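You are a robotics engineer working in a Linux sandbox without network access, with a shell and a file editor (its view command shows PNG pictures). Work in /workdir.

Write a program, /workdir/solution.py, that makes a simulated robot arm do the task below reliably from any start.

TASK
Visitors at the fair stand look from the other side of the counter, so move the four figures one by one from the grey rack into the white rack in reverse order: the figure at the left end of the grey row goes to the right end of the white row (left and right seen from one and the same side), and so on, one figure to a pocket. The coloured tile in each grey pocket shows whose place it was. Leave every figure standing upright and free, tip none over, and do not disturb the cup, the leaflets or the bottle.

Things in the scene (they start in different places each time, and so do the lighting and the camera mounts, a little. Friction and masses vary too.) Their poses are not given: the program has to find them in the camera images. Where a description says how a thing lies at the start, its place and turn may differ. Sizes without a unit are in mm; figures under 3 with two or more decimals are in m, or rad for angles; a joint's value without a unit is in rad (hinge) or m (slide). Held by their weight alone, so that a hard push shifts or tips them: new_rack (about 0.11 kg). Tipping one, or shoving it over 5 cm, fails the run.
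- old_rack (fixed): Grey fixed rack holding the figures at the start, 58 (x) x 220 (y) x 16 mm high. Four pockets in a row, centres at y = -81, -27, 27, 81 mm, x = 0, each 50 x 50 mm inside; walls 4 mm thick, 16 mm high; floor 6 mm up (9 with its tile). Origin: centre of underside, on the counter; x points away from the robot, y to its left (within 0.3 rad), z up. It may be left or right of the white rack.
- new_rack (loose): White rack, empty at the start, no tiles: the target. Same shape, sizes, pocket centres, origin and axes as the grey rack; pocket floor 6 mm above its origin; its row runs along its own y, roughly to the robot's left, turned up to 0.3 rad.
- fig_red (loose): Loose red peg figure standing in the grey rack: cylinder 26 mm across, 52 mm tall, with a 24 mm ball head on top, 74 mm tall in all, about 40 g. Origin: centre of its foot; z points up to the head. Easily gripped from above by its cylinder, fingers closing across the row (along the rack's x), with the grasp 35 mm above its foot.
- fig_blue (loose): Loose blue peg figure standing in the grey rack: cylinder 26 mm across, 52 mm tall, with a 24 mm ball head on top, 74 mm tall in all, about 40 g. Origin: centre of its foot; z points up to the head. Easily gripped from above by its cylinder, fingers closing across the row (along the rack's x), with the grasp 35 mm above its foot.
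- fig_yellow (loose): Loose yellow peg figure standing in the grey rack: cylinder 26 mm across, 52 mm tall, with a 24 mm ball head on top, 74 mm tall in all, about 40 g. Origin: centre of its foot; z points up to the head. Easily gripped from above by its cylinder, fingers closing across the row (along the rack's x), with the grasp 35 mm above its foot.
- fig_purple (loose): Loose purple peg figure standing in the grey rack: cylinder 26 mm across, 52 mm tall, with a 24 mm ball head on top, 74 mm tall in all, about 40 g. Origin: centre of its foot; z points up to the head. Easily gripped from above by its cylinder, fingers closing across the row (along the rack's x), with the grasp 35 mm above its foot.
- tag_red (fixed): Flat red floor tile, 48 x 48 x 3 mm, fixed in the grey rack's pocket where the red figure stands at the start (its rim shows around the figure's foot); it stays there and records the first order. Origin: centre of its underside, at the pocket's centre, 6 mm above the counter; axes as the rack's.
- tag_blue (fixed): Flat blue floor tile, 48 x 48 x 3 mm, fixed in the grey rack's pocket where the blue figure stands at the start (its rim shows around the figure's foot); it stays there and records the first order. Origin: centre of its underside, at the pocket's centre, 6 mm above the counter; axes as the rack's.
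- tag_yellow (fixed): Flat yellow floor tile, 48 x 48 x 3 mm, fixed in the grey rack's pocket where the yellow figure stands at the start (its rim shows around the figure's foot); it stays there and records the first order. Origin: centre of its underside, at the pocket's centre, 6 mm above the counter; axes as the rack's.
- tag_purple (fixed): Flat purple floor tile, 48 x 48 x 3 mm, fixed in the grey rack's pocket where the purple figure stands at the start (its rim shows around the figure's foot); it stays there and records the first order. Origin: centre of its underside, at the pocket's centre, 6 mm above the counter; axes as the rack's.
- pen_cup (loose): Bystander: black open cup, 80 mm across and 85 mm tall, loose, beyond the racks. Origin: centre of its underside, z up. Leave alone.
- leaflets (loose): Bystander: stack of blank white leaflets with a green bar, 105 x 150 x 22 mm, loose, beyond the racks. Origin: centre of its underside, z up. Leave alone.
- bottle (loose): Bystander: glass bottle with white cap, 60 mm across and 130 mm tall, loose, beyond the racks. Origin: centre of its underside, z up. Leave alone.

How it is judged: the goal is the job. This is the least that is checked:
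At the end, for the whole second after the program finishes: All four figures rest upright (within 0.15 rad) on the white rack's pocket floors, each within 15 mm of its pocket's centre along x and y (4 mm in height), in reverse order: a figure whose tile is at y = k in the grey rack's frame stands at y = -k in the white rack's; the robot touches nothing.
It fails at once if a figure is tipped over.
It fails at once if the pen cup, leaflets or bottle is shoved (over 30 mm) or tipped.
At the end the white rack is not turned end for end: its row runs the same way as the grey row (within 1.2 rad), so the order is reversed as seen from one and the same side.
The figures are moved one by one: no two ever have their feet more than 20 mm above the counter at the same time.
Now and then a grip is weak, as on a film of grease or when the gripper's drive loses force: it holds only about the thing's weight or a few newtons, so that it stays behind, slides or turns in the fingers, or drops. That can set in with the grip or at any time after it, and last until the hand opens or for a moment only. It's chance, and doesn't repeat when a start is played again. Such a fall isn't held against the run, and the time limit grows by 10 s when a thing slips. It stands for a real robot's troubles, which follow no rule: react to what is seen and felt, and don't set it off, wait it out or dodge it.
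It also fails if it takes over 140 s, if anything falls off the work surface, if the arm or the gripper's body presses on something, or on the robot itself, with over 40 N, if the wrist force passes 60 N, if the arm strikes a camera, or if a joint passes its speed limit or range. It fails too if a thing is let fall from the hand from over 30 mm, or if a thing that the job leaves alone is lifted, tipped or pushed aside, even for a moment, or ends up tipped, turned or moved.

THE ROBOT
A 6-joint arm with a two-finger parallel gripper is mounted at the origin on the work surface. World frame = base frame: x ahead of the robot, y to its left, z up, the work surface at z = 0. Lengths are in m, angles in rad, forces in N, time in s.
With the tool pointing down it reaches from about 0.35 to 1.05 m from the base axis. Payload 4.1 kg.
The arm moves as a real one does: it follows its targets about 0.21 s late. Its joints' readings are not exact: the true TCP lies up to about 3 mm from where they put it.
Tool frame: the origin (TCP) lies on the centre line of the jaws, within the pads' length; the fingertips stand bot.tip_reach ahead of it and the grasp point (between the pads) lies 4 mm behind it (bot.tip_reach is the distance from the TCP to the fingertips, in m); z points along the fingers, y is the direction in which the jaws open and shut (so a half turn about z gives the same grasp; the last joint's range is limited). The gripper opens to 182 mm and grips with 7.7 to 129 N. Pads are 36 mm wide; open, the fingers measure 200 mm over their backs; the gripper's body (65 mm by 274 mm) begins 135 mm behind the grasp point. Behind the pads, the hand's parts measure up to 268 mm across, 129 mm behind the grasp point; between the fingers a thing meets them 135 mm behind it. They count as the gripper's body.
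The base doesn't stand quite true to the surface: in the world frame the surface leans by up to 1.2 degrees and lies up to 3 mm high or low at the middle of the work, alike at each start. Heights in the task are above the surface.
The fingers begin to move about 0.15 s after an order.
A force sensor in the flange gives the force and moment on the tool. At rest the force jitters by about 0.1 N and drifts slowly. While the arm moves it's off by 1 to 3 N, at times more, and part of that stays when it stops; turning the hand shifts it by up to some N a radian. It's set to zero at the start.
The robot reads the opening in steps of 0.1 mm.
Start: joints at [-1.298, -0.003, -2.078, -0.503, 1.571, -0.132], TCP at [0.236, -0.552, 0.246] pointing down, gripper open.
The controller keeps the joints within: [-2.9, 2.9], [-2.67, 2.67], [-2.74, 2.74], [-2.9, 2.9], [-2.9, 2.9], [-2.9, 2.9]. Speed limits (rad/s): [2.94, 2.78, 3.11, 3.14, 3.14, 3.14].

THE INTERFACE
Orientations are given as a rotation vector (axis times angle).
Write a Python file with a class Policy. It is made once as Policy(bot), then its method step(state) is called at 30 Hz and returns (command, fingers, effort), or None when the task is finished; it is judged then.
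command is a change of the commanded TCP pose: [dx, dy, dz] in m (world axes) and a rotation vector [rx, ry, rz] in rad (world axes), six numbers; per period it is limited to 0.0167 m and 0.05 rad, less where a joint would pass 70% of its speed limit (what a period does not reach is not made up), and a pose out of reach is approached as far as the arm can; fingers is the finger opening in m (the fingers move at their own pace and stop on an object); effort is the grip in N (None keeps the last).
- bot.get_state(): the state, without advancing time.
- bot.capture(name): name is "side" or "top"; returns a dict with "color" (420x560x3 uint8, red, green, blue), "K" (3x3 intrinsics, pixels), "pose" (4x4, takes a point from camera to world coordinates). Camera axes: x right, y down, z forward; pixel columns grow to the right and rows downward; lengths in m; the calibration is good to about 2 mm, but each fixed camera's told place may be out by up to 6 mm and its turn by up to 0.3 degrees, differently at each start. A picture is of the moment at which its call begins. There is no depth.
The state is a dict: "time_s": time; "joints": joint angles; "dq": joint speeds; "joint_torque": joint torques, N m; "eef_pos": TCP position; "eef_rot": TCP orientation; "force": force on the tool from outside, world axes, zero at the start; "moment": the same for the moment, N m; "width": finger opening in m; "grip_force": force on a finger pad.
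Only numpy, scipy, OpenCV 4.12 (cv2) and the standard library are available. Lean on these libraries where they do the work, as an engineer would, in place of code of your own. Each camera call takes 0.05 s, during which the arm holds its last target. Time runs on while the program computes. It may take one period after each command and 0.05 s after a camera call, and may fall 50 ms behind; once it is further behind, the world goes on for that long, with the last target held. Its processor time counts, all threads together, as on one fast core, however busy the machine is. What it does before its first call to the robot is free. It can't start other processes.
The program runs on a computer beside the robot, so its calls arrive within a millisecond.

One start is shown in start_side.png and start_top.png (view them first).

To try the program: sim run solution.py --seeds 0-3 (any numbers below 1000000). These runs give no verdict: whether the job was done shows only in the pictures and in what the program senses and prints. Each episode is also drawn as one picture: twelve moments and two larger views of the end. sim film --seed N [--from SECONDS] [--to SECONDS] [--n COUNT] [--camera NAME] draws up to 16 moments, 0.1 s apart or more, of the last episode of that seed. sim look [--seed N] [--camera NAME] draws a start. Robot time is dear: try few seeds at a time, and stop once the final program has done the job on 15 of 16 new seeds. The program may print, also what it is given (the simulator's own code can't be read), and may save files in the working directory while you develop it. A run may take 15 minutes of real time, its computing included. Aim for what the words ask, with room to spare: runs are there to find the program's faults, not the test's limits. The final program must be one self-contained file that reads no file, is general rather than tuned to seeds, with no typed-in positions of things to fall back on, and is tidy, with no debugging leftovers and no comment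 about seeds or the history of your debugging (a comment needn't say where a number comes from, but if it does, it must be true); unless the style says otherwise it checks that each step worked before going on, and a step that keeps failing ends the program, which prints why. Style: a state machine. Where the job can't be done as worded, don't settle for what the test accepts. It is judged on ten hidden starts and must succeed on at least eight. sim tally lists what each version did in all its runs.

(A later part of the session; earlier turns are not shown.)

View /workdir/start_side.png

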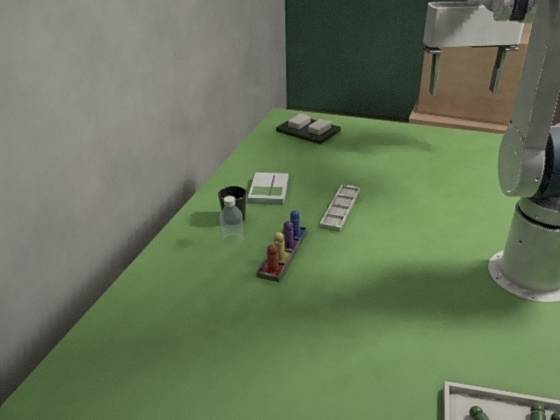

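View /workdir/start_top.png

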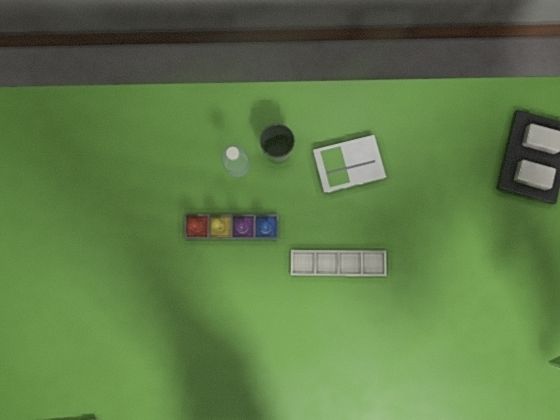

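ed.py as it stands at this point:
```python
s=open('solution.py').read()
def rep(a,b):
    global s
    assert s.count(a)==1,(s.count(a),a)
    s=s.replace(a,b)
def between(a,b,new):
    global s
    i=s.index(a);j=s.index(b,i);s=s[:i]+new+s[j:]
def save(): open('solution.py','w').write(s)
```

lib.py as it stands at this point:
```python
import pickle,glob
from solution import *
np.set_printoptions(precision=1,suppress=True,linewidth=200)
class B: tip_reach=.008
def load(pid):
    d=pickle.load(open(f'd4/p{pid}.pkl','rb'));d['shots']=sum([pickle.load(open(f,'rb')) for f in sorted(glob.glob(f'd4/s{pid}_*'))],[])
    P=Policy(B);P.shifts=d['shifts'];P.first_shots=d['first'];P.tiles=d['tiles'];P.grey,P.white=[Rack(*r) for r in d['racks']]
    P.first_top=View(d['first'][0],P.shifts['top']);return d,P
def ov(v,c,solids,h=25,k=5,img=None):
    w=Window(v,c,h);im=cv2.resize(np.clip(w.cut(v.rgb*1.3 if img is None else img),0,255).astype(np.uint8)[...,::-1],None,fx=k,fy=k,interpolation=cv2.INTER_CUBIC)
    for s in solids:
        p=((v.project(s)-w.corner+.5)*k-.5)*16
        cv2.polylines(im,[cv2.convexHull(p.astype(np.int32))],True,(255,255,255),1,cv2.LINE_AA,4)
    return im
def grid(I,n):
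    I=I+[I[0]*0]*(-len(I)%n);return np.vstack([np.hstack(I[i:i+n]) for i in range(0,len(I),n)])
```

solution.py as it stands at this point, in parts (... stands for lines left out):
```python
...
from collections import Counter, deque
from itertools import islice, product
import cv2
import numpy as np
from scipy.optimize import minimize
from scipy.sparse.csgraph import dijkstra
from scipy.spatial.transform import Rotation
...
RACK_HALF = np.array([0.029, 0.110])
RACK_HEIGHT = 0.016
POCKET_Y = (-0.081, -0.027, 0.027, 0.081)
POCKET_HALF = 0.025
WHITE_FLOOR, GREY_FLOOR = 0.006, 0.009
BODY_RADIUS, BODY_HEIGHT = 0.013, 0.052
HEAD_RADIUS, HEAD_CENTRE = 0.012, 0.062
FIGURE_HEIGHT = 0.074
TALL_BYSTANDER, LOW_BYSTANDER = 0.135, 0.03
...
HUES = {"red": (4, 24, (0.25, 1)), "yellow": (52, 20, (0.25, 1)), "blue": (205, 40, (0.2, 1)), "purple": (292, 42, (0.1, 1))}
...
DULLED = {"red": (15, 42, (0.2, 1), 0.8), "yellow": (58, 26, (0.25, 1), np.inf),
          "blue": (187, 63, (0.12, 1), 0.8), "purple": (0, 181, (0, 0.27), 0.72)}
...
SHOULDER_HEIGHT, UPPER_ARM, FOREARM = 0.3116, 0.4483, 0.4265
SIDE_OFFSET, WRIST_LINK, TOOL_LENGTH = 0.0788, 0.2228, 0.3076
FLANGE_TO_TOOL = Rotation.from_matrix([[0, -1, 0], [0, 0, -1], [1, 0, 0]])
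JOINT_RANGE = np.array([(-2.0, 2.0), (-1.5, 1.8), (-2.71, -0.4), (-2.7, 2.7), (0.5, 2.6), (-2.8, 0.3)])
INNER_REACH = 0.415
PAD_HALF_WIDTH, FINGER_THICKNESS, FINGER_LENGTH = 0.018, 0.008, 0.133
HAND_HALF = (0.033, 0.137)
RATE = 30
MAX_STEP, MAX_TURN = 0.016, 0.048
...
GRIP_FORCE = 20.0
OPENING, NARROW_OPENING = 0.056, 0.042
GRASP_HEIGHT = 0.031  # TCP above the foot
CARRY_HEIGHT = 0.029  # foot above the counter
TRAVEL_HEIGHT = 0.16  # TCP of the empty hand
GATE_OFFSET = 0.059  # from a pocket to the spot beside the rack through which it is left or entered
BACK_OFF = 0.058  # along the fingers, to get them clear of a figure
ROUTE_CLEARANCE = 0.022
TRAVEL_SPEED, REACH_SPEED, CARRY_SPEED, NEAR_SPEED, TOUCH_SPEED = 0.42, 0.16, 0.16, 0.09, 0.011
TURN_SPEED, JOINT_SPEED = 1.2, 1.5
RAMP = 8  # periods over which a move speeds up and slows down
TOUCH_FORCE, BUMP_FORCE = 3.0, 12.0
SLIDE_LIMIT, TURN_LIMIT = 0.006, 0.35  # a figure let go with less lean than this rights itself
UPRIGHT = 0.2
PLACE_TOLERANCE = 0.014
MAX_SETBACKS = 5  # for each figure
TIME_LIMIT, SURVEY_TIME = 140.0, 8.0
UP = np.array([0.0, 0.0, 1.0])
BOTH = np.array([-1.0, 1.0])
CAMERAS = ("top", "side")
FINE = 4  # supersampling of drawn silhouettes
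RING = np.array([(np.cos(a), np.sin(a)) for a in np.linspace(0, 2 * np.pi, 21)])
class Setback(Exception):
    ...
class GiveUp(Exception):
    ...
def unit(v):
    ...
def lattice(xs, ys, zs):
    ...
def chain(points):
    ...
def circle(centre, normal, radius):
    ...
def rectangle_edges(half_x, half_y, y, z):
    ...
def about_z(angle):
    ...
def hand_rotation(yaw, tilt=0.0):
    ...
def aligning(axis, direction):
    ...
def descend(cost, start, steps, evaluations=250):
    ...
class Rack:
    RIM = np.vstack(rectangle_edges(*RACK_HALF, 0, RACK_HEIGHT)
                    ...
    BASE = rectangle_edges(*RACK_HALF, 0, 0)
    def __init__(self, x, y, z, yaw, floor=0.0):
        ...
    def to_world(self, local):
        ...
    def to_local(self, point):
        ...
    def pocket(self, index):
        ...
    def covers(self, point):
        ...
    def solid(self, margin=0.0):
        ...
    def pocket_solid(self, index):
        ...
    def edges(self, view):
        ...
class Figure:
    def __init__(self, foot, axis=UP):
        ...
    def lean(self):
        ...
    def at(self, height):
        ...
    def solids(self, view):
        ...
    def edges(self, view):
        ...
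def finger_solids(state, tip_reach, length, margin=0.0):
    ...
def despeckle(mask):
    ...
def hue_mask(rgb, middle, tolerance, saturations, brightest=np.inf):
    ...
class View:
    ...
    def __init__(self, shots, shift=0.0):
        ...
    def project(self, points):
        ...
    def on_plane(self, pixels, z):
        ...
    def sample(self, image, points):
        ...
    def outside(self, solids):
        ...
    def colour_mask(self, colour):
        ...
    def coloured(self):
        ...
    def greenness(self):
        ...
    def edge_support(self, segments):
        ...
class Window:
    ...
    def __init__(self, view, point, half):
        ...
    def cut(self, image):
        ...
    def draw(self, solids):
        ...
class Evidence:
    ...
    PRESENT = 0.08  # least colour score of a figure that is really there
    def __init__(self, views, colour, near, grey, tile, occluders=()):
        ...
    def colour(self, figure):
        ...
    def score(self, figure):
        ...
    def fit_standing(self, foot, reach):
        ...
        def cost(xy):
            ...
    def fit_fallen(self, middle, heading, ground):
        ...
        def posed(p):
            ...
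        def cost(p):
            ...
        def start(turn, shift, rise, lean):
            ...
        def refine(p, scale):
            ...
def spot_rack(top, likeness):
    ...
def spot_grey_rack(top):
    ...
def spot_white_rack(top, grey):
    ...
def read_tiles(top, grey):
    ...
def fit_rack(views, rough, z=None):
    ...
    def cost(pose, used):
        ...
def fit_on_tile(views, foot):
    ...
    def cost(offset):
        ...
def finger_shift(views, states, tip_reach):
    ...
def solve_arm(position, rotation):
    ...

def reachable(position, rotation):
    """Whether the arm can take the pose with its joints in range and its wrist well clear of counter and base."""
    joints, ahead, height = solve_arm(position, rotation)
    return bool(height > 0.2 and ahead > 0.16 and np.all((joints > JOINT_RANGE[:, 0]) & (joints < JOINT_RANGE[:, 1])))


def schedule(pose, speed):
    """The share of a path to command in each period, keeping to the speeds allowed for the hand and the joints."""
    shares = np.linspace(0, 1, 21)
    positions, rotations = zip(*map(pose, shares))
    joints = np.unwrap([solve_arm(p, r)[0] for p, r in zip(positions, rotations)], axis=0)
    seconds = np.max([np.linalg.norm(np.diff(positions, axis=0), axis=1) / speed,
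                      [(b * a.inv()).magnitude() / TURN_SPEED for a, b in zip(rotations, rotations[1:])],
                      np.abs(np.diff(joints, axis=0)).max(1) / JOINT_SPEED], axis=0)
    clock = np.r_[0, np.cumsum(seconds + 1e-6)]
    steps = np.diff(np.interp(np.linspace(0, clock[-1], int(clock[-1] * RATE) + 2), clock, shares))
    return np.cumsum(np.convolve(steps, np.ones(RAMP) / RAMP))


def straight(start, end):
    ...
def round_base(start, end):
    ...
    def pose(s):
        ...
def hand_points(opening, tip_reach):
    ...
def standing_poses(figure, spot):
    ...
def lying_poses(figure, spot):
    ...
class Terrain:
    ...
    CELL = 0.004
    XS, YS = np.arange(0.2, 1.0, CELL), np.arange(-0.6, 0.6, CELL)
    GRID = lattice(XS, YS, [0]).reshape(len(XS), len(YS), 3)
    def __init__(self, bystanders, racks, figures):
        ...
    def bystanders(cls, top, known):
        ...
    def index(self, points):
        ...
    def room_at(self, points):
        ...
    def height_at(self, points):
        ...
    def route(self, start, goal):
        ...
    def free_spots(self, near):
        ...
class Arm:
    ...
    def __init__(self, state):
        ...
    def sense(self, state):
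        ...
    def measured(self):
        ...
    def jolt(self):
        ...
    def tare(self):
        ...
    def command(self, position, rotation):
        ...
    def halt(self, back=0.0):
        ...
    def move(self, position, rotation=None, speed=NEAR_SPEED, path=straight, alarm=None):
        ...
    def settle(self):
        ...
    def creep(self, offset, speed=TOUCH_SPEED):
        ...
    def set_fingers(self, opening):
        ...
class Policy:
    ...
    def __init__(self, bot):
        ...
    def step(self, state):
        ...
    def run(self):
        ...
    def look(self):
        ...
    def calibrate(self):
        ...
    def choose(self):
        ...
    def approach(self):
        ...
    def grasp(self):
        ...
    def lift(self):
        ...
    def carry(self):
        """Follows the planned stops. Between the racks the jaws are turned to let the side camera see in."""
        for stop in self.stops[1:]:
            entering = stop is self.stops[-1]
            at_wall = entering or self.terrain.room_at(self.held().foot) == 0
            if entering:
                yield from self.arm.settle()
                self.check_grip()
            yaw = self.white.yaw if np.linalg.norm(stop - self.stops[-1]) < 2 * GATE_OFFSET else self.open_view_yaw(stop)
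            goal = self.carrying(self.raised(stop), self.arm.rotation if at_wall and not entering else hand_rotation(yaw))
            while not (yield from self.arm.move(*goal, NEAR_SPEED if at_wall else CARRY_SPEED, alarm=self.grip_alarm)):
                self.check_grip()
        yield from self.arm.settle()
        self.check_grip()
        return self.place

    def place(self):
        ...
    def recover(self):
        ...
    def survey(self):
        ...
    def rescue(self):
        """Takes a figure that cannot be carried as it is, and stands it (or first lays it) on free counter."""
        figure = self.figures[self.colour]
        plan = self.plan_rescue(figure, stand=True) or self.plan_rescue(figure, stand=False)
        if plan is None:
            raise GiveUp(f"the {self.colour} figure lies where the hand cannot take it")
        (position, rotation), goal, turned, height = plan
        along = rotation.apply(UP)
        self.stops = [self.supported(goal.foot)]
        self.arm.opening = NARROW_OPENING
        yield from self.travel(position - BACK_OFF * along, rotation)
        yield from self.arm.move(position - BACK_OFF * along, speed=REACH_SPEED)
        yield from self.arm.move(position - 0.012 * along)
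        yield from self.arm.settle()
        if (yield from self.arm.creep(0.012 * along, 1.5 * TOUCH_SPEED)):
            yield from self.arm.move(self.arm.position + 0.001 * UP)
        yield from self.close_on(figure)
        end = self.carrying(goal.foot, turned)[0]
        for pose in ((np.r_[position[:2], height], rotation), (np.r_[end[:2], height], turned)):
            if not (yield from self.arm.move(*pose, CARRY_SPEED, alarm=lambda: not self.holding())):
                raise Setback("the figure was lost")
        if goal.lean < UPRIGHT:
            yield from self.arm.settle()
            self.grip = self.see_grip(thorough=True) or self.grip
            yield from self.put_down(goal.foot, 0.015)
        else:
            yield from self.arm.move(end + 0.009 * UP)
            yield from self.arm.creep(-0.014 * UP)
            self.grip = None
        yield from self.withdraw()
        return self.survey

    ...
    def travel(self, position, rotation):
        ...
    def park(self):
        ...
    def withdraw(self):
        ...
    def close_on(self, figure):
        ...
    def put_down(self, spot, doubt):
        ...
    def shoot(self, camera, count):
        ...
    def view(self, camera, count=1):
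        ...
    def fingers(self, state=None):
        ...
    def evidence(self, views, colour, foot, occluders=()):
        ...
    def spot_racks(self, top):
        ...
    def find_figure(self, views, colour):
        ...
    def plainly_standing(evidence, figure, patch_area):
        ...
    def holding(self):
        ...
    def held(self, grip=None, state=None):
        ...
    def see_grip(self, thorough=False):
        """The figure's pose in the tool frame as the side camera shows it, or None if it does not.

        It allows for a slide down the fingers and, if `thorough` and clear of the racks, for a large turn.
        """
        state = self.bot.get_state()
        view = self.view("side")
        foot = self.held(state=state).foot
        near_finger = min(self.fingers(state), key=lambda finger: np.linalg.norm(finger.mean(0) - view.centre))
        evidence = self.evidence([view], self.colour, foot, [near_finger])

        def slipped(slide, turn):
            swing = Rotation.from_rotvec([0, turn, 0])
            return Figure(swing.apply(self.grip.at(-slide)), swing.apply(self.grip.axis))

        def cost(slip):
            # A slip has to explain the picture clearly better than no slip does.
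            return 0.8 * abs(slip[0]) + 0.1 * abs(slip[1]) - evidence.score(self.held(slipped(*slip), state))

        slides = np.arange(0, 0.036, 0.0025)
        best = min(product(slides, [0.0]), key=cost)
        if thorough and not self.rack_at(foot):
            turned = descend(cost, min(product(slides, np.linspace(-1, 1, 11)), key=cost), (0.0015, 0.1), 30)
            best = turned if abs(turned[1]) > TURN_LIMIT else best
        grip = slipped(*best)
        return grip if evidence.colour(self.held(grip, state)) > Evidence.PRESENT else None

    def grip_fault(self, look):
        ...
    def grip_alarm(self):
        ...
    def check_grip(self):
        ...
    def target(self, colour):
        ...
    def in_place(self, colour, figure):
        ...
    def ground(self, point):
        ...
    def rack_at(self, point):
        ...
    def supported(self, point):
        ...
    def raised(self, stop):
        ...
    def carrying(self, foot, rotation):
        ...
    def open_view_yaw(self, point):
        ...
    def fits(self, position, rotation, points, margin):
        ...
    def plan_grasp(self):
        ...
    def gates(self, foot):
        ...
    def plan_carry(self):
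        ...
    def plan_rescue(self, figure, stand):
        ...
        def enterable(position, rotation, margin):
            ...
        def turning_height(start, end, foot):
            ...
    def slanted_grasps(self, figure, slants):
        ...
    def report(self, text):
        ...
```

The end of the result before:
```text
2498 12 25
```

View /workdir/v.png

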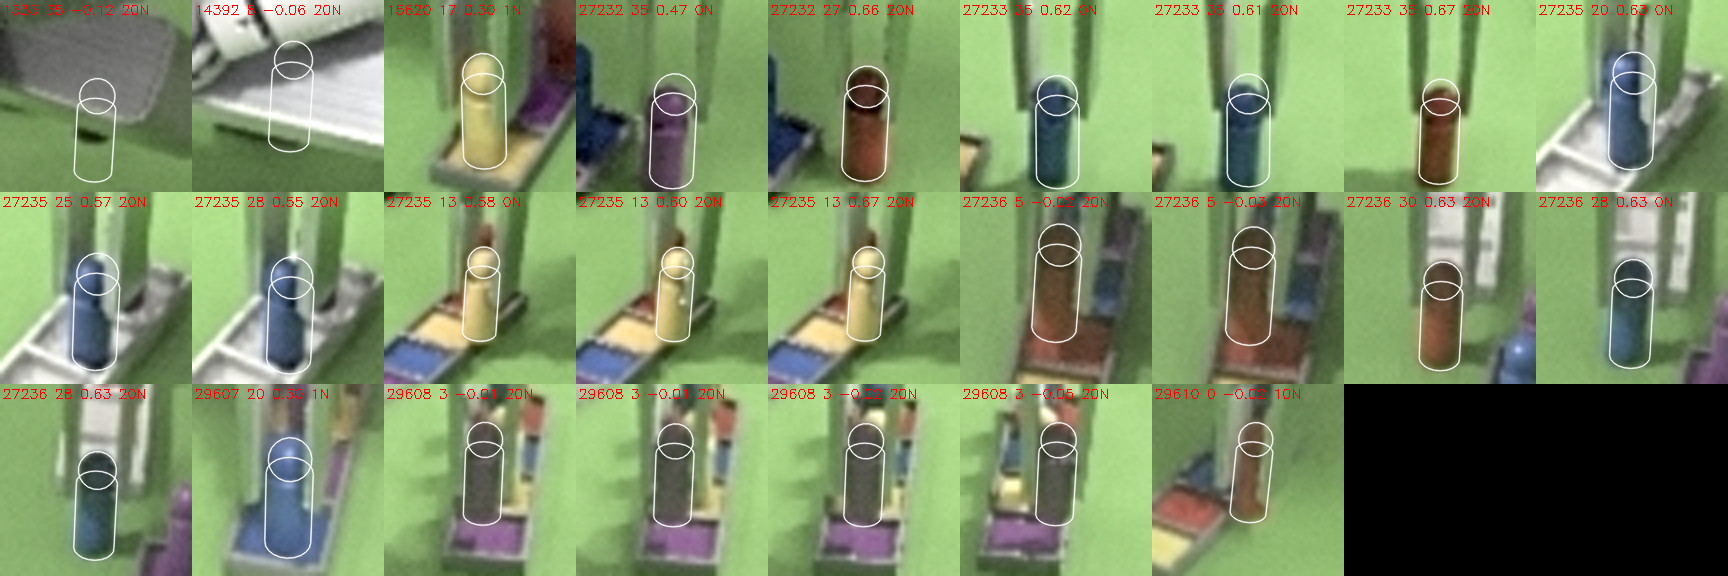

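```bash
cd /workdir; python3 - <<'E'
from ed import *
rep('''        return grip if evidence.colour(self.held(grip, state)) > Evidence.PRESENT else None
''','''        # Over the grey rack its colour may not count for much, and the edges are trusted.
        return grip if self.grey.covers(foot) or evidence.colour(self.held(grip, state)) > Evidence.PRESENT else None
''')
save()
E
wc solution.py; awk 'length>120' solution.py; sed -n '1,85p' solution.py; sed -n '/^class Arm/,/def plan_rescue/p' solution.py
```

```text
 1211  6724 60062 solution.py
HUES = {"red": (4, 24, (0.25, 1)), "yellow": (52, 20, (0.25, 1)), "blue": (205, 40, (0.2, 1)), "purple": (292, 42, (0.1, 1))}
    bend = np.arccos(np.clip((ahead ** 2 + above ** 2 - UPPER_ARM ** 2 - FOREARM ** 2) / (2 * UPPER_ARM * FOREARM), -1, 1))
    return [(Figure(spot), about_z(swing) * aligning(figure.axis, UP)) for swing in (0, -0.7, 0.7, -1.4, 1.4, -2.1, 2.1)]
        self.bystanders = Terrain.bystanders(views[0], known + [s for f in self.figures.values() for s in f.solids(views[0])])
        self.colour = min(waiting, key=lambda c: (self.figures[c].lean < UPRIGHT, self.grey.covers(self.figures[c].foot)))
            yaw = self.white.yaw if np.linalg.norm(stop - self.stops[-1]) < 2 * GATE_OFFSET else self.open_view_yaw(stop)
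            goal = self.carrying(self.raised(stop), self.arm.rotation if at_wall and not entering else hand_rotation(yaw))
        _, labels, stats, centres = cv2.connectedComponentsWithStats((top.colour_mask(colour) & ~before).astype(np.uint8))
"""Moves four peg figures from the grey rack into the white rack, in reverse order.

    look -> calibrate -> choose -> approach -> grasp -> lift -> carry -> place -> choose ... -> survey -> end

The cameras are first corrected by showing them the fingers. Each figure is then carried just above wall
height, round the racks, while the side camera watches it, and is lowered until it touches. A step that
fails raises a Setback, which leads to

    recover -> grasp, if the figure could be set down at a known spot, or
    recover -> survey -> choose -> approach, or rescue for a figure that has fallen.
"""
from collections import Counter, deque
from itertools import islice, product

import cv2
import numpy as np
from scipy.optimize import minimize
from scipy.sparse.csgraph import dijkstra
from scipy.spatial.transform import Rotation

cv2.setNumThreads(1)

# Things (m).
RACK_HALF = np.array([0.029, 0.110])
RACK_HEIGHT = 0.016
POCKET_Y = (-0.081, -0.027, 0.027, 0.081)
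POCKET_HALF = 0.025
WHITE_FLOOR, GREY_FLOOR = 0.006, 0.009
BODY_RADIUS, BODY_HEIGHT = 0.013, 0.052
HEAD_RADIUS, HEAD_CENTRE = 0.012, 0.062
FIGURE_HEIGHT = 0.074
TALL_BYSTANDER, LOW_BYSTANDER = 0.135, 0.03
# Hue (deg), its tolerance, and the range of saturation.
HUES = {"red": (4, 24, (0.25, 1)), "yellow": (52, 20, (0.25, 1)), "blue": (205, 40, (0.2, 1)), "purple": (292, 42, (0.1, 1))}
# In shade, green light from the counter dulls the figures (purple to plain dark grey). Hue (deg), its tolerance,
# the range of saturation, and the greatest brightness compared with the surroundings.
DULLED = {"red": (15, 42, (0.2, 1), 0.8), "yellow": (58, 26, (0.25, 1), np.inf),
          "blue": (187, 63, (0.12, 1), 0.8), "purple": (0, 181, (0, 0.27), 0.72)}

# Robot (m, rad). The link lengths are fitted to the robot's own joint and TCP readings.
SHOULDER_HEIGHT, UPPER_ARM, FOREARM = 0.3116, 0.4483, 0.4265
SIDE_OFFSET, WRIST_LINK, TOOL_LENGTH = 0.0788, 0.2228, 0.3076
FLANGE_TO_TOOL = Rotation.from_matrix([[0, -1, 0], [0, 0, -1], [1, 0, 0]])
JOINT_RANGE = np.array([(-2.0, 2.0), (-1.5, 1.8), (-2.71, -0.4), (-2.7, 2.7), (0.5, 2.6), (-2.8, 0.3)])
INNER_REACH = 0.415
PAD_HALF_WIDTH, FINGER_THICKNESS, FINGER_LENGTH = 0.018, 0.008, 0.133
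HAND_HALF = (0.033, 0.137)
RATE = 30
MAX_STEP, MAX_TURN = 0.016, 0.048

# Handling (m, m/s, rad, N, s).
GRIP_FORCE = 20.0
OPENING, NARROW_OPENING = 0.056, 0.042
GRASP_HEIGHT = 0.031  # TCP above the foot
CARRY_HEIGHT = 0.029  # foot above the counter
TRAVEL_HEIGHT = 0.16  # TCP of the empty hand
GATE_OFFSET = 0.059  # from a pocket to the spot beside the rack through which it is left or entered
BACK_OFF = 0.058  # along the fingers, to get them clear of a figure
ROUTE_CLEARANCE = 0.022
TRAVEL_SPEED, REACH_SPEED, CARRY_SPEED, NEAR_SPEED, TOUCH_SPEED = 0.42, 0.16, 0.16, 0.09, 0.011
TURN_SPEED, JOINT_SPEED = 1.2, 1.5
RAMP = 8  # periods over which a move speeds up and slows down
TOUCH_FORCE, BUMP_FORCE = 3.0, 12.0
SLIDE_LIMIT, TURN_LIMIT = 0.006, 0.35  # a figure let go with less lean than this rights itself
UPRIGHT = 0.2
PLACE_TOLERANCE = 0.014
MAX_SETBACKS = 5  # for each figure
TIME_LIMIT, SURVEY_TIME = 140.0, 8.0

UP = np.array([0.0, 0.0, 1.0])
BOTH = np.array([-1.0, 1.0])
CAMERAS = ("top", "side")
FINE = 4  # supersampling of drawn silhouettes
RING = np.array([(np.cos(a), np.sin(a)) for a in np.linspace(0, 2 * np.pi, 21)])


class Setback(Exception):
    """A step went wrong, but the job can be taken up again."""


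class GiveUp(Exception):
    """The job cannot be finished."""


# ---------------------------------------------------------------------------------------------- geometry
class Arm:
    """Keeps track of the commanded pose. Its moves are generators that yield one command a period."""

    def __init__(self, state):
        self.forces = deque(maxlen=10)
        self.sense(state)
        self.position, self.rotation = self.measured
        self.opening = state["width"]

    def sense(self, state):
        self.state = state
        self.forces.append(np.array(state["force"]))

    @property
    def measured(self):
        return np.array(self.state["eef_pos"]), Rotation.from_rotvec(self.state["eef_rot"])

    @property
    def jolt(self):
        """The change of force over the last third of a second, which leaves out the sensor's slow errors."""
        return self.forces[-1] - self.forces[0]

    def tare(self):
        self.forces.extend([self.forces[-1]] * self.forces.maxlen)

    def command(self, position, rotation):
        step, turn = position - self.position, (rotation * self.rotation.inv()).as_rotvec()
        scale = 1 / max(1, np.linalg.norm(step) / MAX_STEP, np.linalg.norm(turn) / MAX_TURN)
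        self.position = self.position + scale * step
        self.rotation = Rotation.from_rotvec(scale * turn) * self.rotation
        return scale * np.r_[step, turn], self.opening, GRIP_FORCE

    def halt(self, back=0.0):
        """Takes back the part of the command that the arm has not followed yet."""
        position, rotation = self.measured
        for _ in range(10):
            yield self.command(position + back, rotation)

    def move(self, position, rotation=None, speed=NEAR_SPEED, path=straight, alarm=None):
        """Goes to a pose. Halts and returns False if `alarm` goes off; a bump is a setback."""
        pose = path((self.position, self.rotation), (position, self.rotation if rotation is None else rotation))
        for share in schedule(pose, speed):
            yield self.command(*pose(share))
            if alarm and alarm():
                yield from self.halt()
                return False
            if np.linalg.norm(self.jolt) > BUMP_FORCE:
                yield from self.halt()
                raise Setback("the hand bumped into something")
        return True

    def settle(self):
        """Waits for the arm to arrive, and makes up once for any command that was cut short."""
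        for _ in range(2):
            for _ in range(RATE):
                yield self.command(self.position, self.rotation)
                position, rotation = self.measured
                if (np.linalg.norm(position - self.position) < 0.002 and np.abs(self.state["dq"]).max() < 0.03
                        and (rotation * self.rotation.inv()).magnitude() < 0.01):
                    return
            goal = self.position, self.rotation
            self.position, self.rotation = self.measured
            yield from self.move(*goal)
        raise Setback("the arm did not reach its pose")

    def creep(self, offset, speed=TOUCH_SPEED):
        """Moves slowly by `offset`, and returns whether something stopped it."""
        direction = unit(offset)
        self.tare()
        end = self.position + offset
        steps = np.linspace(self.position, end, int(np.linalg.norm(offset) / speed * RATE) + 2)
        for position in [*steps, *[end] * 6]:
            yield self.command(position, self.rotation)
            if -self.jolt @ direction > TOUCH_FORCE:
                yield from self.halt(back=-0.0012 * direction)
                return True
        return False

    def set_fingers(self, opening):
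        """Opens or closes the fingers, and waits until they arrive or stop."""
        self.opening = opening
        widths = deque(maxlen=9)
        for _ in range(2 * RATE):
            yield self.command(self.position, self.rotation)
            widths.append(self.state["width"])
            if abs(widths[-1] - opening) < 0.001 or (len(widths) == widths.maxlen and np.ptp(widths) < 0.0003):
                break
        self.tare()


# ----------------------------------------------------------------------------------------- state machine

class Policy:
    """Each state is a generator that yields commands and returns the next state, or None at the end."""

    def __init__(self, bot):
        self.bot = bot
        self.arm = self.home = None
        self.first_shots = self.first_top = None
        self.shifts = {}  # camera -> hand-eye correction
        self.grey = self.white = self.bystanders = self.terrain = None
        self.tiles = []  # colour of each grey pocket
        self.figures = {}  # colour -> where it was last seen or set down
        self.surveyed = False  # nothing has been moved since both cameras saw it all
        self.colour = None  # the figure being moved
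        self.grasp_pose = None
        self.grip = None  # the held figure, in the tool frame
        self.stops = []  # feet positions along the carry
        self.carry_height = CARRY_HEIGHT
        self.floor_error = 0.0  # how much higher the white rack was felt than seen
        self.last_watched = 0.0
        self.setbacks = Counter()
        self.machine = self.run()

    def step(self, state):
        if self.arm is None:
            self.arm = Arm(state)
            self.home = self.arm.measured
        self.arm.sense(state)
        return next(self.machine, None)

    def run(self):
        state = self.look
        while state:
            try:
                state = yield from state()
            except Setback as why:
                self.report(f"{state.__name__}: {why}")
                self.setbacks[self.colour] += 1
                if self.setbacks[self.colour] > MAX_SETBACKS:
                    return self.report("giving up: the same step keeps failing")
                state = self.recover if self.figures else self.look
            except GiveUp as why:
                return self.report(f"giving up: {why}")

    # States.

    def look(self):
        """Finds the racks roughly and reads the first order from the tiles."""
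        yield from self.park()
        self.first_shots = [self.shoot(camera, 3) for camera in CAMERAS]
        self.spot_racks(View(self.first_shots[0]))
        return self.calibrate

    def calibrate(self):
        """Shows the fingers to both cameras between the racks, then measures the scene with the corrections."""
        middle = (self.grey.origin + self.white.origin) / 2 + TRAVEL_HEIGHT * UP
        openings = [0.11, 0.075, 0.04]
        found = {camera: [] for camera in CAMERAS}
        for yaw, tilt in ((-0.4, 0.65), (0.0, 0.65), (0.4, 0.65)):
            self.arm.opening = openings[0]
            yield from self.arm.move(middle, hand_rotation(yaw, tilt), TRAVEL_SPEED, round_base)
            yield from self.arm.settle()
            states, views = [], []
            for opening in openings:
                yield from self.arm.set_fingers(opening)
                states.append(self.bot.get_state())
                views.append([View(self.shoot(camera, 1)) for camera in CAMERAS])
            for camera, series in zip(CAMERAS, zip(*views)):
                shift = finger_shift(series, states, self.bot.tip_reach)
                if shift is not None:
                    found[camera].append(shift)
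            openings.reverse()
        for camera, shifts in found.items():
            agreed = [a for a in shifts if any(a is not b and np.abs(a - b).max() < 2 for b in shifts)]
            if not agreed:
                raise Setback(f"the {camera} camera did not see the fingers clearly")
            self.shifts[camera] = np.median(agreed, axis=0)

        views = [View(shots, self.shifts[camera]) for camera, shots in zip(CAMERAS, self.first_shots)]
        self.first_top = views[0]
        self.spot_racks(views[0])
        self.grey, self.white = fit_rack(views, self.grey), fit_rack(views, self.white)
        self.figures = {colour: fit_on_tile(views, self.grey.pocket(i)) for i, colour in enumerate(self.tiles)}
        known = [rack.solid(0.012) for rack in (self.grey, self.white)]
        self.bystanders = Terrain.bystanders(views[0], known + [s for f in self.figures.values() for s in f.solids(views[0])])
        return self.choose

    def choose(self):
        """Takes strays first, then the row from the end nearest the side camera, which keeps each in view."""
        yield from ()
        waiting = [colour for colour in reversed(self.tiles) if not self.in_place(colour, self.figures[colour])]
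        if not waiting:
            if not self.surveyed and self.arm.state["time_s"] < TIME_LIMIT - SURVEY_TIME:
                return self.survey
            return self.report("done: all four figures stand in the white rack in reverse order")
        self.colour = min(waiting, key=lambda c: (self.figures[c].lean < UPRIGHT, self.grey.covers(self.figures[c].foot)))
        others = [figure for colour, figure in self.figures.items() if colour != self.colour]
        self.terrain = Terrain(self.bystanders, (self.grey, self.white), others)
        self.surveyed = False
        self.grasp_pose = self.plan_grasp()
        return self.approach if self.grasp_pose else self.rescue

    def approach(self):
        position, rotation = self.grasp_pose
        self.arm.opening = OPENING
        yield from self.travel(position, rotation)
        yield from self.arm.move(position + 0.05 * UP, speed=REACH_SPEED * 1.5)
        return self.grasp

    def grasp(self):
        self.plan_carry()
        yield from self.arm.move(*self.grasp_pose)
        yield from self.arm.settle()
        yield from self.close_on(self.figures[self.colour])
        return self.lift

    def lift(self):
        start = self.stops[0]
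        yield from self.arm.move(*self.carrying(self.raised(start), self.arm.rotation))
        yield from self.arm.settle()
        self.check_grip()
        return self.carry

    def carry(self):
        """Follows the planned stops. Between the racks the jaws are turned to let the side camera see in."""
        for stop in self.stops[1:]:
            entering = stop is self.stops[-1]
            at_wall = entering or self.terrain.room_at(self.held().foot) == 0
            if entering:
                yield from self.arm.settle()
                self.check_grip()
            yaw = self.white.yaw if np.linalg.norm(stop - self.stops[-1]) < 2 * GATE_OFFSET else self.open_view_yaw(stop)
            goal = self.carrying(self.raised(stop), self.arm.rotation if at_wall and not entering else hand_rotation(yaw))
< truncated lines 319-377 >
...igure)
        end = self.carrying(goal.foot, turned)[0]
        for pose in ((np.r_[position[:2], height], rotation), (np.r_[end[:2], height], turned)):
            if not (yield from self.arm.move(*pose, CARRY_SPEED, alarm=lambda: not self.holding())):
                raise Setback("the figure was lost")
        if goal.lean < UPRIGHT:
            yield from self.arm.settle()
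            self.grip = self.see_grip(thorough=True) or self.grip
            yield from self.put_down(goal.foot, 0.015)
        else:
            yield from self.arm.move(end + 0.009 * UP)
            yield from self.arm.creep(-0.014 * UP)
            self.grip = None
        yield from self.withdraw()
        return self.survey

    # Moves that several states share.

    def travel(self, position, rotation):
        """Swings the empty hand to travel height above a position."""
        yield from self.arm.move(np.r_[position[:2], TRAVEL_HEIGHT], rotation, TRAVEL_SPEED, round_base)
        yield from self.arm.settle()

    def park(self):
        if np.linalg.norm(self.arm.position - self.home[0]) > 0.001:
            yield from self.arm.move(*self.home, TRAVEL_SPEED, round_base)
            yield from self.arm.settle()

    def withdraw(self):
        """Backs the fingers out along their own length, then rises to travel height."""
        if self.arm.position[2] < TRAVEL_HEIGHT - 0.001:
            yield from self.arm.set_fingers(max(self.arm.opening, NARROW_OPENING))
            yield from self.arm.move(self.arm.position - BACK_OFF * self.arm.rotation.apply(UP), speed=REACH_SPEED)
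            yield from self.arm.move(np.r_[self.arm.position[:2], TRAVEL_HEIGHT], speed=REACH_SPEED * 1.5)

    def close_on(self, figure):
        for opening in np.arange(self.arm.opening, 2 * BODY_RADIUS, -0.003):
            self.arm.opening = opening
            yield self.arm.command(self.arm.position, self.arm.rotation)
        yield from self.arm.set_fingers(0.0)
        if not self.holding():
            raise Setback(f"the fingers closed to {self.arm.state['width'] * 1000:.0f} mm, not on the figure")
        # The jaws bring the figure into their middle plane.
        position, rotation = self.arm.measured
        self.grip = Figure(*(rotation.inv().apply([figure.foot - position, figure.axis]) * (1, 0, 1)))

    def put_down(self, spot, doubt):
        """Stands the held figure on a spot and lets go. Returns how far above the spot it came to rest.

        The last `doubt` of the way down is felt for slowly. Where the side camera cannot check the result
        (on a tile, or behind a slanted hand), the grasp or the survey that follows does.
        """
        figure = self.held()
        rotation = self.arm.rotation
        if figure.lean > TURN_LIMIT:
            level = aligning(figure.axis, UP) * rotation
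            rotation = level if reachable(*self.carrying(spot, level)) else rotation
        height = max(figure.foot[2] - spot[2], 0)
        if rotation is not self.arm.rotation or np.linalg.norm((figure.foot - spot)[:2]) > 0.003:
            yield from self.arm.move(*self.carrying(spot + height * UP, rotation))
        height = min(height, doubt)
        yield from self.arm.move(*self.carrying(spot + height * UP, rotation))
        # A weak grip gives way without a felt touch, so the descent also ends a little below the spot.
        yield from self.arm.creep(-(height + 0.007) * UP)
        felt = self.held().foot[2] - spot[2]
        self.figures[self.colour], self.grip = Figure(spot), None
        upright_hand = rotation.apply(UP)[2] < -0.95
        yield from self.arm.set_fingers(OPENING if upright_hand else NARROW_OPENING)
        if upright_hand and not self.grey.covers(spot):
            evidence = self.evidence([self.view("side")], self.colour, spot, self.fingers())
            if evidence.colour(evidence.fit_standing(spot, 0.006)) < Evidence.PRESENT:
                raise Setback("the figure is not seen standing where it was put")
        return felt

    # Senses.

    def shoot(self, camera, count):
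        return [self.bot.capture(camera) for _ in range(count)]

    def view(self, camera, count=1):
        return View(self.shoot(camera, count), self.shifts[camera])

    def fingers(self, state=None):
        return finger_solids(state or self.arm.state, self.bot.tip_reach, FINGER_LENGTH)

    def evidence(self, views, colour, foot, occluders=()):
        return Evidence(views, colour, foot + 0.025 * UP, self.grey, self.tiles.index(colour), occluders)

    def spot_racks(self, top):
        self.grey = spot_grey_rack(top)
        self.white = self.grey and spot_white_rack(top, self.grey)
        if self.white is None:
            raise Setback("the racks are not both seen")
        self.tiles = read_tiles(top, self.grey)
        if len(set(self.tiles)) < len(HUES):
            raise Setback(f"the tiles read {self.tiles}")

    def find_figure(self, views, colour):
        """The best of: upright in its own grey pocket, or in any pose where the top view shows its colour anew."""
        top = views[0]
        start = self.grey.pocket(self.tiles.index(colour))
        before = cv2.dilate(self.first_top.colour_mask(colour).astype(np.uint8), np.ones((5, 5))) > 0
        _, labels, stats, centres = cv2.connectedComponentsWithStats((top.colour_mask(colour) & ~before).astype(np.uint8))
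        areas = np.r_[0, stats[1:, cv2.CC_STAT_AREA]]
        guesses = []
        if areas.max() < 250:
            guesses.append((self.evidence(views, colour, start), fit_on_tile(views, start)))
        if areas.max() > 15:
            foot = self.supported(top.on_plane(centres[areas.argmax()], FIGURE_HEIGHT / 2))
            evidence = self.evidence(views, colour, foot)
            guesses.append((evidence, evidence.fit_standing(foot, 0.009)))
            if not self.plainly_standing(*guesses[-1], areas.max()):
                patch = top.on_plane(np.argwhere(labels == areas.argmax())[:, ::-1], foot[2] + BODY_RADIUS)
                longest = np.linalg.svd(patch - patch.mean(0), full_matrices=False)[2][0]
                fallen = evidence.fit_fallen(patch.mean(0), np.arctan2(longest[1], longest[0]), self.ground(foot))
                guesses.append((evidence, fallen))
        # The freer fit of a leaning pose has to be clearly better to be believed.
        evidence, figure = max(guesses, key=lambda guess: guess[0].score(guess[1]) - 0.04 * (guess[1].lean > 0))
        if evidence.colour(figure) < Evidence.PRESENT and not self.grey.covers(figure.foot):
            raise Setback(f"the {colour} figure is not seen")
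        if figure.lean > 1.0 and not any(self.rack_at(figure.at(h)) for h in np.linspace(0, FIGURE_HEIGHT, 8)):
            # Away from the racks a fallen figure lies flat on the counter.
            middle = top.on_plane(top.project(figure.at(FIGURE_HEIGHT / 2)), self.ground(figure.foot) + BODY_RADIUS)
            axis = unit(figure.axis * (1, 1, 0))
            return Figure(middle - axis * FIGURE_HEIGHT / 2, axis)
        return figure

    @staticmethod
    def plainly_standing(evidence, figure, patch_area):
        """Whether an upright pose accounts for the whole patch of colour in the top view."""
        window = evidence.layers[0][0]
        outline = cv2.dilate(window.draw(figure.solids(window.view)), np.ones((3, 3)))
        return patch_area < outline.sum() and evidence.colour(figure) > 2.5 * Evidence.PRESENT

    def holding(self):
        return HEAD_RADIUS < self.arm.state["width"] < 2 * BODY_RADIUS + 0.004

    def held(self, grip=None, state=None):
        """Where a figure with the given pose in the tool frame is in the world."""
        grip, state = grip or self.grip, state or self.arm.state
        foot, axis = Rotation.from_rotvec(state["eef_rot"]).apply([grip.foot, grip.axis])
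        return Figure(state["eef_pos"] + foot, axis)

    def see_grip(self, thorough=False):
        """The figure's pose in the tool frame as the side camera shows it, or None if it does not.

        It allows for a slide down the fingers and, if `thorough` and clear of the racks, for a large turn.
        """
        state = self.bot.get_state()
        view = self.view("side")
        foot = self.held(state=state).foot
        near_finger = min(self.fingers(state), key=lambda finger: np.linalg.norm(finger.mean(0) - view.centre))
        evidence = self.evidence([view], self.colour, foot, [near_finger])

        def slipped(slide, turn):
            swing = Rotation.from_rotvec([0, turn, 0])
            return Figure(swing.apply(self.grip.at(-slide)), swing.apply(self.grip.axis))

        def cost(slip):
            # A slip has to explain the picture clearly better than no slip does.
            return 0.8 * abs(slip[0]) + 0.1 * abs(slip[1]) - evidence.score(self.held(slipped(*slip), state))

        slides = np.arange(0, 0.036, 0.0025)
        best = min(product(slides, [0.0]), key=cost)
        if thorough and not self.rack_at(foot):
            turned = descend(cost, min(product(slides, np.linspace(-1, 1, 11)), key=cost), (0.0015, 0.1), 30)
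            best = turned if abs(turned[1]) > TURN_LIMIT else best
        grip = slipped(*best)
        # Over the grey rack its colour may not count for much, and the edges are trusted.
        return grip if self.grey.covers(foot) or evidence.colour(self.held(grip, state)) > Evidence.PRESENT else None

    def grip_fault(self, look):
        """What is wrong with the grip, if anything."""
        if not self.holding():
            return "the figure was lost"
        if self.arm.state["grip_force"] < GRIP_FORCE / 2:
            return "the grip has lost its force"
        if self.arm.state["width"] < BODY_RADIUS + HEAD_RADIUS - 0.0005:
            return "the figure has slid to its head"
        if look:
            self.last_watched = self.arm.state["time_s"]
            seen = self.see_grip()
            if seen and np.linalg.norm(seen.foot - self.grip.foot) > SLIDE_LIMIT:
                return "the figure has moved in the fingers"
        return None

    def grip_alarm(self):
        return self.grip_fault(look=self.arm.state["time_s"] - self.last_watched > 0.24)

    def check_grip(self):
        fault = self.grip_fault(look=True)
        if fault:
            raise Setback(fault)

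    # Places and plans.

    def target(self, colour):
        return self.white.pocket(len(POCKET_Y) - 1 - self.tiles.index(colour))

    def in_place(self, colour, figure):
        off = (figure.foot - self.target(colour)) @ self.white.axes
        return figure.lean < UPRIGHT and np.abs(off[:2]).max() < PLACE_TOLERANCE and abs(off[2]) < 0.007

    def ground(self, point):
        """Height of the counter, from the heights of the two racks."""
        origins = np.array(sorted((self.grey.origin, self.white.origin), key=lambda origin: origin[1]))
        return float(np.interp(point[1], origins[:, 1], origins[:, 2]))

    def rack_at(self, point):
        return next((rack for rack in (self.grey, self.white) if rack.covers(point)), None)

    def supported(self, point):
        """The point on the pocket floor or the counter below a point."""
        rack = self.rack_at(point)
        return np.r_[point[:2], rack.origin[2] + rack.floor if rack else self.ground(point)]

    def raised(self, stop):
        to_grey, to_white = (np.linalg.norm(stop - rack.origin) for rack in (self.grey, self.white))
        return np.r_[stop[:2], self.ground(stop) + self.carry_height + self.floor_error * (to_white < to_grey)]

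    def carrying(self, foot, rotation):
        """The hand pose that puts the held figure's foot at a point."""
        return foot - rotation.apply(self.grip.foot), rotation

    def open_view_yaw(self, point):
        """The yaw of the jaws at which the side camera looks straight between them."""
        sight = point - self.first_shots[1][0]["pose"][:3, 3]
        return np.arctan2(sight[0], -sight[1])

    def fits(self, position, rotation, points, margin):
        """Whether the arm can take a pose with the given tool points more than `margin` above everything."""
        points = position + rotation.apply(points)
        headroom = points[:, 2] - self.ground(position) - self.terrain.height_at(points)
        return headroom.min() > margin and reachable(position, rotation)

    def plan_grasp(self):
        """A pose from which the chosen figure can be gripped straight from above, or None."""
        figure = self.figures[self.colour]
        if figure.lean > UPRIGHT:
            return None
        position, rack = figure.at(GRASP_HEIGHT), self.rack_at(figure.foot)
        if rack and reachable(position, hand_rotation(rack.yaw)):
            return position, hand_rotation(rack.yaw)
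        points = hand_points(OPENING + 0.008, self.bot.tip_reach)
        for turn in (0, -0.4, 0.4, -0.8, 0.8, -1.2, -1.6, -2.0):
            rotation = hand_rotation(self.open_view_yaw(position) + turn)
            if self.fits(position, rotation, points, 0.003):
                return position, rotation
        return None

    def gates(self, foot):
        """Spots of free counter from which a figure's place is left or entered."""
        rack = self.rack_at(foot)
        if rack:
            y = rack.to_local(foot)[1]
            spots = [rack.to_world((side * GATE_OFFSET, y, 0)) for side in BOTH]
            if abs(y) > POCKET_Y[-1] - POCKET_HALF:
                spots.append(rack.to_world((0, np.sign(y) * (POCKET_Y[-1] + GATE_OFFSET), 0)))
        else:
            spots = [foot, *sorted(circle(foot, UP, 0.02), key=lambda spot: -self.terrain.room_at(spot))[:1]]
        return [spot for spot in spots if self.terrain.room_at(spot) >= ROUTE_CLEARANCE]

    def plan_carry(self):
        """A low way round the racks if there is one, else a straight one above everything."""
        start, goal = self.figures[self.colour].foot, self.target(self.colour)
        for colour, figure in self.figures.items():
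            if colour != self.colour and np.linalg.norm((figure.foot - goal)[:2]) < POCKET_HALF:
                raise GiveUp(f"the {colour} figure stands in the {self.colour} figure's pocket")
        best, way = np.inf, []
        for leave, enter in product(self.gates(start), self.gates(goal)):
            cost, corners = self.terrain.route(leave, enter)
            # The robot's side of the racks is preferred, as the bystanders are on the other.
            cost += leave[0] + enter[0]
            if cost < best:
                best, way = cost, corners
        self.stops = [start, *(self.supported(np.r_[xy, 0]) for xy in way if np.any(xy != start[:2])), goal]
        self.carry_height = CARRY_HEIGHT
        if not way:
            swept = np.linspace(start, goal, 100)[:, None] + circle(np.zeros(3), UP, 0.03)
            self.carry_height = max(CARRY_HEIGHT, self.terrain.height_at(swept).max() + 0.02)

    def plan_rescue(self, figure, stand):
```

```bash
cd /workdir; python3 - <<'E'
from ed import *
between('HUES = {','# In shade','''HUES = {"red": (4, 24, (0.25, 1)), "yellow": (52, 20, (0.25, 1)),
        "blue": (205, 40, (0.2, 1)), "purple": (292, 42, (0.1, 1))}
''')
rep('''    bend = np.arccos(np.clip((ahead ** 2 + above ** 2 - UPPER_ARM ** 2 - FOREARM ** 2) / (2 * UPPER_ARM * FOREARM), -1, 1))
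''','''    cosine = (ahead ** 2 + above ** 2 - UPPER_ARM ** 2 - FOREARM ** 2) / (2 * UPPER_ARM * FOREARM)
    bend = np.arccos(np.clip(cosine, -1, 1))
''')
rep('''    return [(Figure(spot), about_z(swing) * aligning(figure.axis, UP)) for swing in (0, -0.7, 0.7, -1.4, 1.4, -2.1, 2.1)]''',
'''    raising = aligning(figure.axis, UP)
    return [(Figure(spot), about_z(swing) * raising) for swing in (0, -0.7, 0.7, -1.4, 1.4, -2.1, 2.1)]''')
rep('''        self.bystanders = Terrain.bystanders(views[0], known + [s for f in self.figures.values() for s in f.solids(views[0])])''',
'''        known += [solid for figure in self.figures.values() for solid in figure.solids(views[0])]
        self.bystanders = Terrain.bystanders(views[0], known)''')
rep('''        self.colour = min(waiting, key=lambda c: (self.figures[c].lean < UPRIGHT, self.grey.covers(self.figures[c].foot)))
''','''        fallen = [colour for colour in waiting if self.figures[colour].lean > UPRIGHT]
        strays = [colour for colour in waiting if not self.grey.covers(self.figures[colour].foot)]
        self.colour = (fallen + strays + waiting)[0]
        self.attempts[self.colour] += 1
        if self.attempts[self.colour] > MAX_TRIES:
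            raise GiveUp(f"the {self.colour} figure keeps ending up outside its pocket")
''')
rep('''"""Takes strays first, then the row from the end nearest the side camera, which keeps each in view."""''',
'''"""Takes fallen figures and strays first, then the row from the side camera's end, which keeps each in view."""''')
rep("        self.setbacks = Counter()\n","        self.attempts, self.setbacks = Counter(), Counter()\n")
rep("MAX_SETBACKS = 5  # for each figure","MAX_TRIES = 6  # for each figure")
rep("> MAX_SETBACKS","> MAX_TRIES")
between("            yaw = self.white.yaw if","            while not (yield","""            arriving = np.linalg.norm(stop - self.stops[-1]) < 2 * GATE_OFFSET
            rotation = within_reach(self.carrying(stop, hand_rotation(0))[0],
                                    hand_rotation(self.white.yaw if arriving else self.open_view_yaw(stop)))
            goal = self.carrying(self.raised(stop), self.arm.rotation if at_wall and not entering else rotation)
""")
rep("self.carrying(stop, hand_rotation(0))[0],\n                                    hand","stop + GRASP_HEIGHT * UP,\n                                    hand")
rep("""        _, labels, stats, centres = cv2.connectedComponentsWithStats((top.colour_mask(colour) & ~before).astype(np.uint8))
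""","""        anew = top.colour_mask(colour) & ~before
        _, labels, stats, centres = cv2.connectedComponentsWithStats(anew.astype(np.uint8))
""")
rep('''def schedule(''','''def within_reach(position, rotation):
    """The rotation, leaned outwards a little if the position is otherwise too near the base."""
    tangent = unit(np.cross(UP, position))
    leaned = (Rotation.from_rotvec(lean * tangent) * rotation for lean in (0, 0.03, 0.06, 0.09, 0.12))
    return next((r for r in leaned if reachable(position, r)), rotation)


def schedule(''')
rep('''        if rack and reachable(position, hand_rotation(rack.yaw)):
            return position, hand_rotation(rack.yaw)
''','''        if rack:
            rotation = within_reach(position, hand_rotation(rack.yaw))
            return (position, rotation) if reachable(position, rotation) else None
''')
rep('''        plan = self.plan_rescue(figure, stand=True) or self.plan_rescue(figure, stand=False)
''','''        plan = self.plan_rescue(figure, stand=True)
        if plan is None and figure.lean > UPRIGHT:
            plan = self.plan_rescue(figure, stand=False)
''')
rep('''        middle = (self.grey.origin + self.white.origin) / 2 + TRAVEL_HEIGHT * UP
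''','''        # A retry is made higher up, against another background.
        middle = (self.grey.origin + self.white.origin) / 2 + (TRAVEL_HEIGHT + 0.02 * self.setbacks[None]) * UP
''')
rep('''        start = self.stops[0]
        yield from self.arm.move(*self.carrying(self.raised(start), self.arm.rotation))''','''        yield from self.arm.move(*self.carrying(self.raised(self.stops[0]), self.arm.rotation))''')
save()
E
awk 'length>120' solution.py; python3 - <<'E'
from lib import *
r=[]
for f in glob.glob('d4/p*'):
    d=pickle.load(open(f,'rb'));r.append(min(np.hypot(*Rack(*k).pocket(i)[:2]) for k in d['racks'] for i in range(4)))
for f in glob.glob('data/g*'):
    d=pickle.load(open(f,'rb'));P=Policy(B);P.spot_racks(View(d['top']));r.append(min(np.hypot(*k.pocket(i)[:2]) for k in (P.grey,P.white) for i in range(4)))
print(np.sort(r)[:10]*1e3)
print([within_reach(np.array([x,0,.035]),hand_rotation(0)).apply(UP).round(2).tolist() for x in (.42,.41,.39,.38)])
E
sed -n '/    def carry(self)/,/    def rescue/p' solution.py; cat solution.py dev_tail.py > dev.py; sim run dev.py --seeds 102,107,200-205 | grep -v -e drawn -e printed
```

```text
[422.1 428.1 431.  431.5 432.1 434.6 440.8 441.1 444.  449.8]
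[[0.0, 0.0, -1.0], [-0.03, 0.0, -1.0], [-0.09, 0.0, -1.0], [-0.12, 0.0, -0.99]]
    def carry(self):
        """Follows the planned stops. Between the racks the jaws are turned to let the side camera see in."""
        for stop in self.stops[1:]:
            entering = stop is self.stops[-1]
            at_wall = entering or self.terrain.room_at(self.held().foot) == 0
            if entering:
                yield from self.arm.settle()
                self.check_grip()
            arriving = np.linalg.norm(stop - self.stops[-1]) < 2 * GATE_OFFSET
            rotation = within_reach(stop + GRASP_HEIGHT * UP,
                                    hand_rotation(self.white.yaw if arriving else self.open_view_yaw(stop)))
            goal = self.carrying(self.raised(stop), self.arm.rotation if at_wall and not entering else rotation)
            while not (yield from self.arm.move(*goal, NEAR_SPEED if at_wall else CARRY_SPEED, alarm=self.grip_alarm)):
                self.check_grip()
        yield from self.arm.settle()
        self.check_grip()
        return self.place

    def place(self):
        felt = yield from self.put_down(self.target(self.colour), 0.009 + self.floor_error)
        self.floor_error = np.clip(felt, 0, 0.007)
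        yield from self.withdraw()
        return self.choose

    def recover(self):
        """Sets down whatever is still held at the nearest safe spot, then grips it anew or goes to look for it."""
        if self.grip and self.holding():
            before = self.grip
            self.grip = self.see_grip(thorough=True) or before
            spot = self.held().foot
            if self.terrain.room_at(spot) < BODY_RADIUS + 0.004:
                spot = min(self.stops, key=lambda stop: np.linalg.norm((stop - spot)[:2]))
            # One camera cannot tell where a figure is that slid while the hand was moving sideways.
            known = spot is self.stops[0] or np.linalg.norm(self.grip.foot - before.foot) < SLIDE_LIMIT
            yield from self.put_down(self.supported(spot), CARRY_HEIGHT)
            if known and self.grasp_pose and not self.in_place(self.colour, self.figures[self.colour]):
                self.grasp_pose = self.figures[self.colour].at(GRASP_HEIGHT), self.arm.rotation
                return self.grasp
        self.grip = None
        yield from self.withdraw()
        return self.survey

    def survey(self):
        """Parks the arm and finds the white rack and every figure anew."""
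        yield from self.park()
        views = [self.view(camera, 2) for camera in CAMERAS]
        white = spot_white_rack(views[0], self.grey)
        if white is None:
            raise Setback("the white rack is not seen")
        self.white = fit_rack(views, white, self.white.origin[2])
        self.figures = {colour: self.find_figure(views, colour) for colour in self.tiles}
        self.surveyed = True
        return self.choose

    def rescue(self):
seed 102: ran (73.83 s, 1.5 s of it while the program computed)
  peaks (forces smoothed over 0.04 s; joint_speed as a share of its limit): {'wrist_N': 20.35, 'joint_speed': 0.34}
    [ 71.8 s] red: done: all four figures stand in the white rack in reverse order
    pid 10715 minw 25.5 ming 20.0 slide {0.0: 61, 2.5: 38, 5.0: 1} mincol 0.13 unseen 1 miss [-1.4, -0.5, 0.2, 1.1]
    final [('red', [1.6, 0.2], 0.0), ('blue', [1.2, 2.5], 0.0), ('purple', [0.4, 1.7], 0.0), ('yellow', [0.5, 2.8], 0.0)]
seed 107: ran (69.64 s, 1.36 s of it while the program computed)
  peaks (forces smoothed over 0.04 s; joint_speed as a share of its limit): {'wrist_N': 30.14, 'joint_speed': 0.36}
    [ 67.7 s] yellow: done: all four figures stand in the white rack in reverse order
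    pid 10716 minw 25.5 ming 20.0 slide {0.0: 79, 2.5: 11} mincol 0.26 unseen 0 miss [0.3, 1.1, 1.9, 2.8]
    final [('yellow', [-1.5, 2.7], 0.0), ('purple', [-1.8, -2.9], 0.0), ('blue', [-1.9, 1.5], 0.0), ('red', [-1.3, -0.0], 0.0)]
seed 200: ran (65.99 s, 1.46 s of it while the program computed)
  peaks (forces smoothed over 0.04 s; joint_speed as a share of its limit): {'wrist_N': 22.7, 'joint_speed': 0.41}
    [ 64.0 s] yellow: done: all four figures stand in the white rack in reverse order
    pid 10718 minw 25.5 ming 20.0 slide {0.0: 60, 2.5: 13, 5.0: 4} mincol 0.37 unseen 0 miss [0.9, 1.7, 2.7, 3.5]
    final [('yellow', [0.6, 2.0], 0.0), ('red', [-0.3, 3.1], 0.0), ('blue', [0.0, 7.1], 0.0), ('purple', [0.6, 1.7], 0.0)]
seed 201: ran (76.03 s, 1.46 s of it while the program computed)
  peaks (forces smoothed over 0.04 s; joint_speed as a share of its limit): {'wrist_N': 20.96, 'joint_speed': 0.35}
    [ 74.0 s] red: done: all four figures stand in the white rack in reverse order
    pid 10719 minw 25.5 ming 20.0 slide {0.0: 102, 2.5: 2} mincol -0.01 unseen 5 miss [-1.0, -0.1, 0.6, 1.4]
    final [('red', [2.8, 0.3], 0.0), ('yellow', [1.2, 2.0], 0.0), ('blue', [0.9, -0.4], 0.0), ('purple', [1.4, -0.1], 0.0)]
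seed 202: ran (74.05 s, 1.45 s of it while the program computed)
  peaks (forces smoothed over 0.04 s; joint_speed as a share of its limit): {'wrist_N': 24.78, 'joint_speed': 0.31}
    [ 72.0 s] yellow: done: all four figures stand in the white rack in reverse order
    pid 31761 minw 25.5 ming 20.0 slide {0.0: 72, 2.5: 31} mincol 0.50 unseen 0 miss [0.8, 1.5, 2.5, 3.2]
    final [('yellow', [0.7, 1.7], 0.0), ('blue', [1.0, 3.0], 0.0), ('purple', [0.2, 1.2], 0.0), ('red', [-1.0, -0.7], 0.0)]
seed 203: ran (71.89 s, 1.39 s of it while the program computed)
  peaks (forces smoothed over 0.04 s; joint_speed as a share of its limit): {'wrist_N': 18.69, 'joint_speed': 0.34}
    [ 69.8 s] red: done: all four figures stand in the white rack in reverse order
    pid 2296 minw 25.5 ming 20.0 slide {2.5: 52, 0.0: 46, 5.0: 1} mincol 0.35 unseen 0 miss [-0.6, 0.3, 1.0, 1.8]
    final [('red', [1.5, 0.4], 0.0), ('purple', [0.9, 4.3], 0.0), ('yellow', [-1.0, 1.3], 0.0), ('blue', [-0.2, 5.2], 0.0)]
seed 204: ran (72.61 s, 1.39 s of it while the program computed)
  peaks (forces smoothed over 0.04 s; joint_speed as a share of its limit): {'wrist_N': 22.02, 'joint_speed': 0.33}
    [ 70.6 s] blue: done: all four figures stand in the white rack in reverse order
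    pid 3778 minw 25.5 ming 20.0 slide {0.0: 85, 2.5: 13} mincol 0.46 unseen 0 miss [-1.2, -1.0, -0.0, 0.5]
    final [('blue', [2.0, 3.4], 0.0), ('purple', [1.7, -0.8], 0.0), ('red', [0.6, 3.8], 0.0), ('yellow', [-0.6, -0.7], 0.0)]
seed 205: ran (71.61 s, 1.46 s of it while the program computed)
  peaks (forces smoothed over 0.04 s; joint_speed as a share of its limit): {'wrist_N': 21.63, 'joint_speed': 0.35}
    [ 69.6 s] blue: done: all four figures stand in the white rack in reverse order
    pid 8562 minw 25.5 ming 20.0 slide {0.0: 72, 2.5: 22} mincol 0.29 unseen 0 miss [-0.0, 0.6, 1.5, 2.4]
    final [('blue', [2.3, 2.5], 0.0), ('yellow', [3.4, 3.0], 0.0), ('red', [1.4, 1.5], 0.0), ('purple', [1.3, 1.7], 0.0)]
8 run
```

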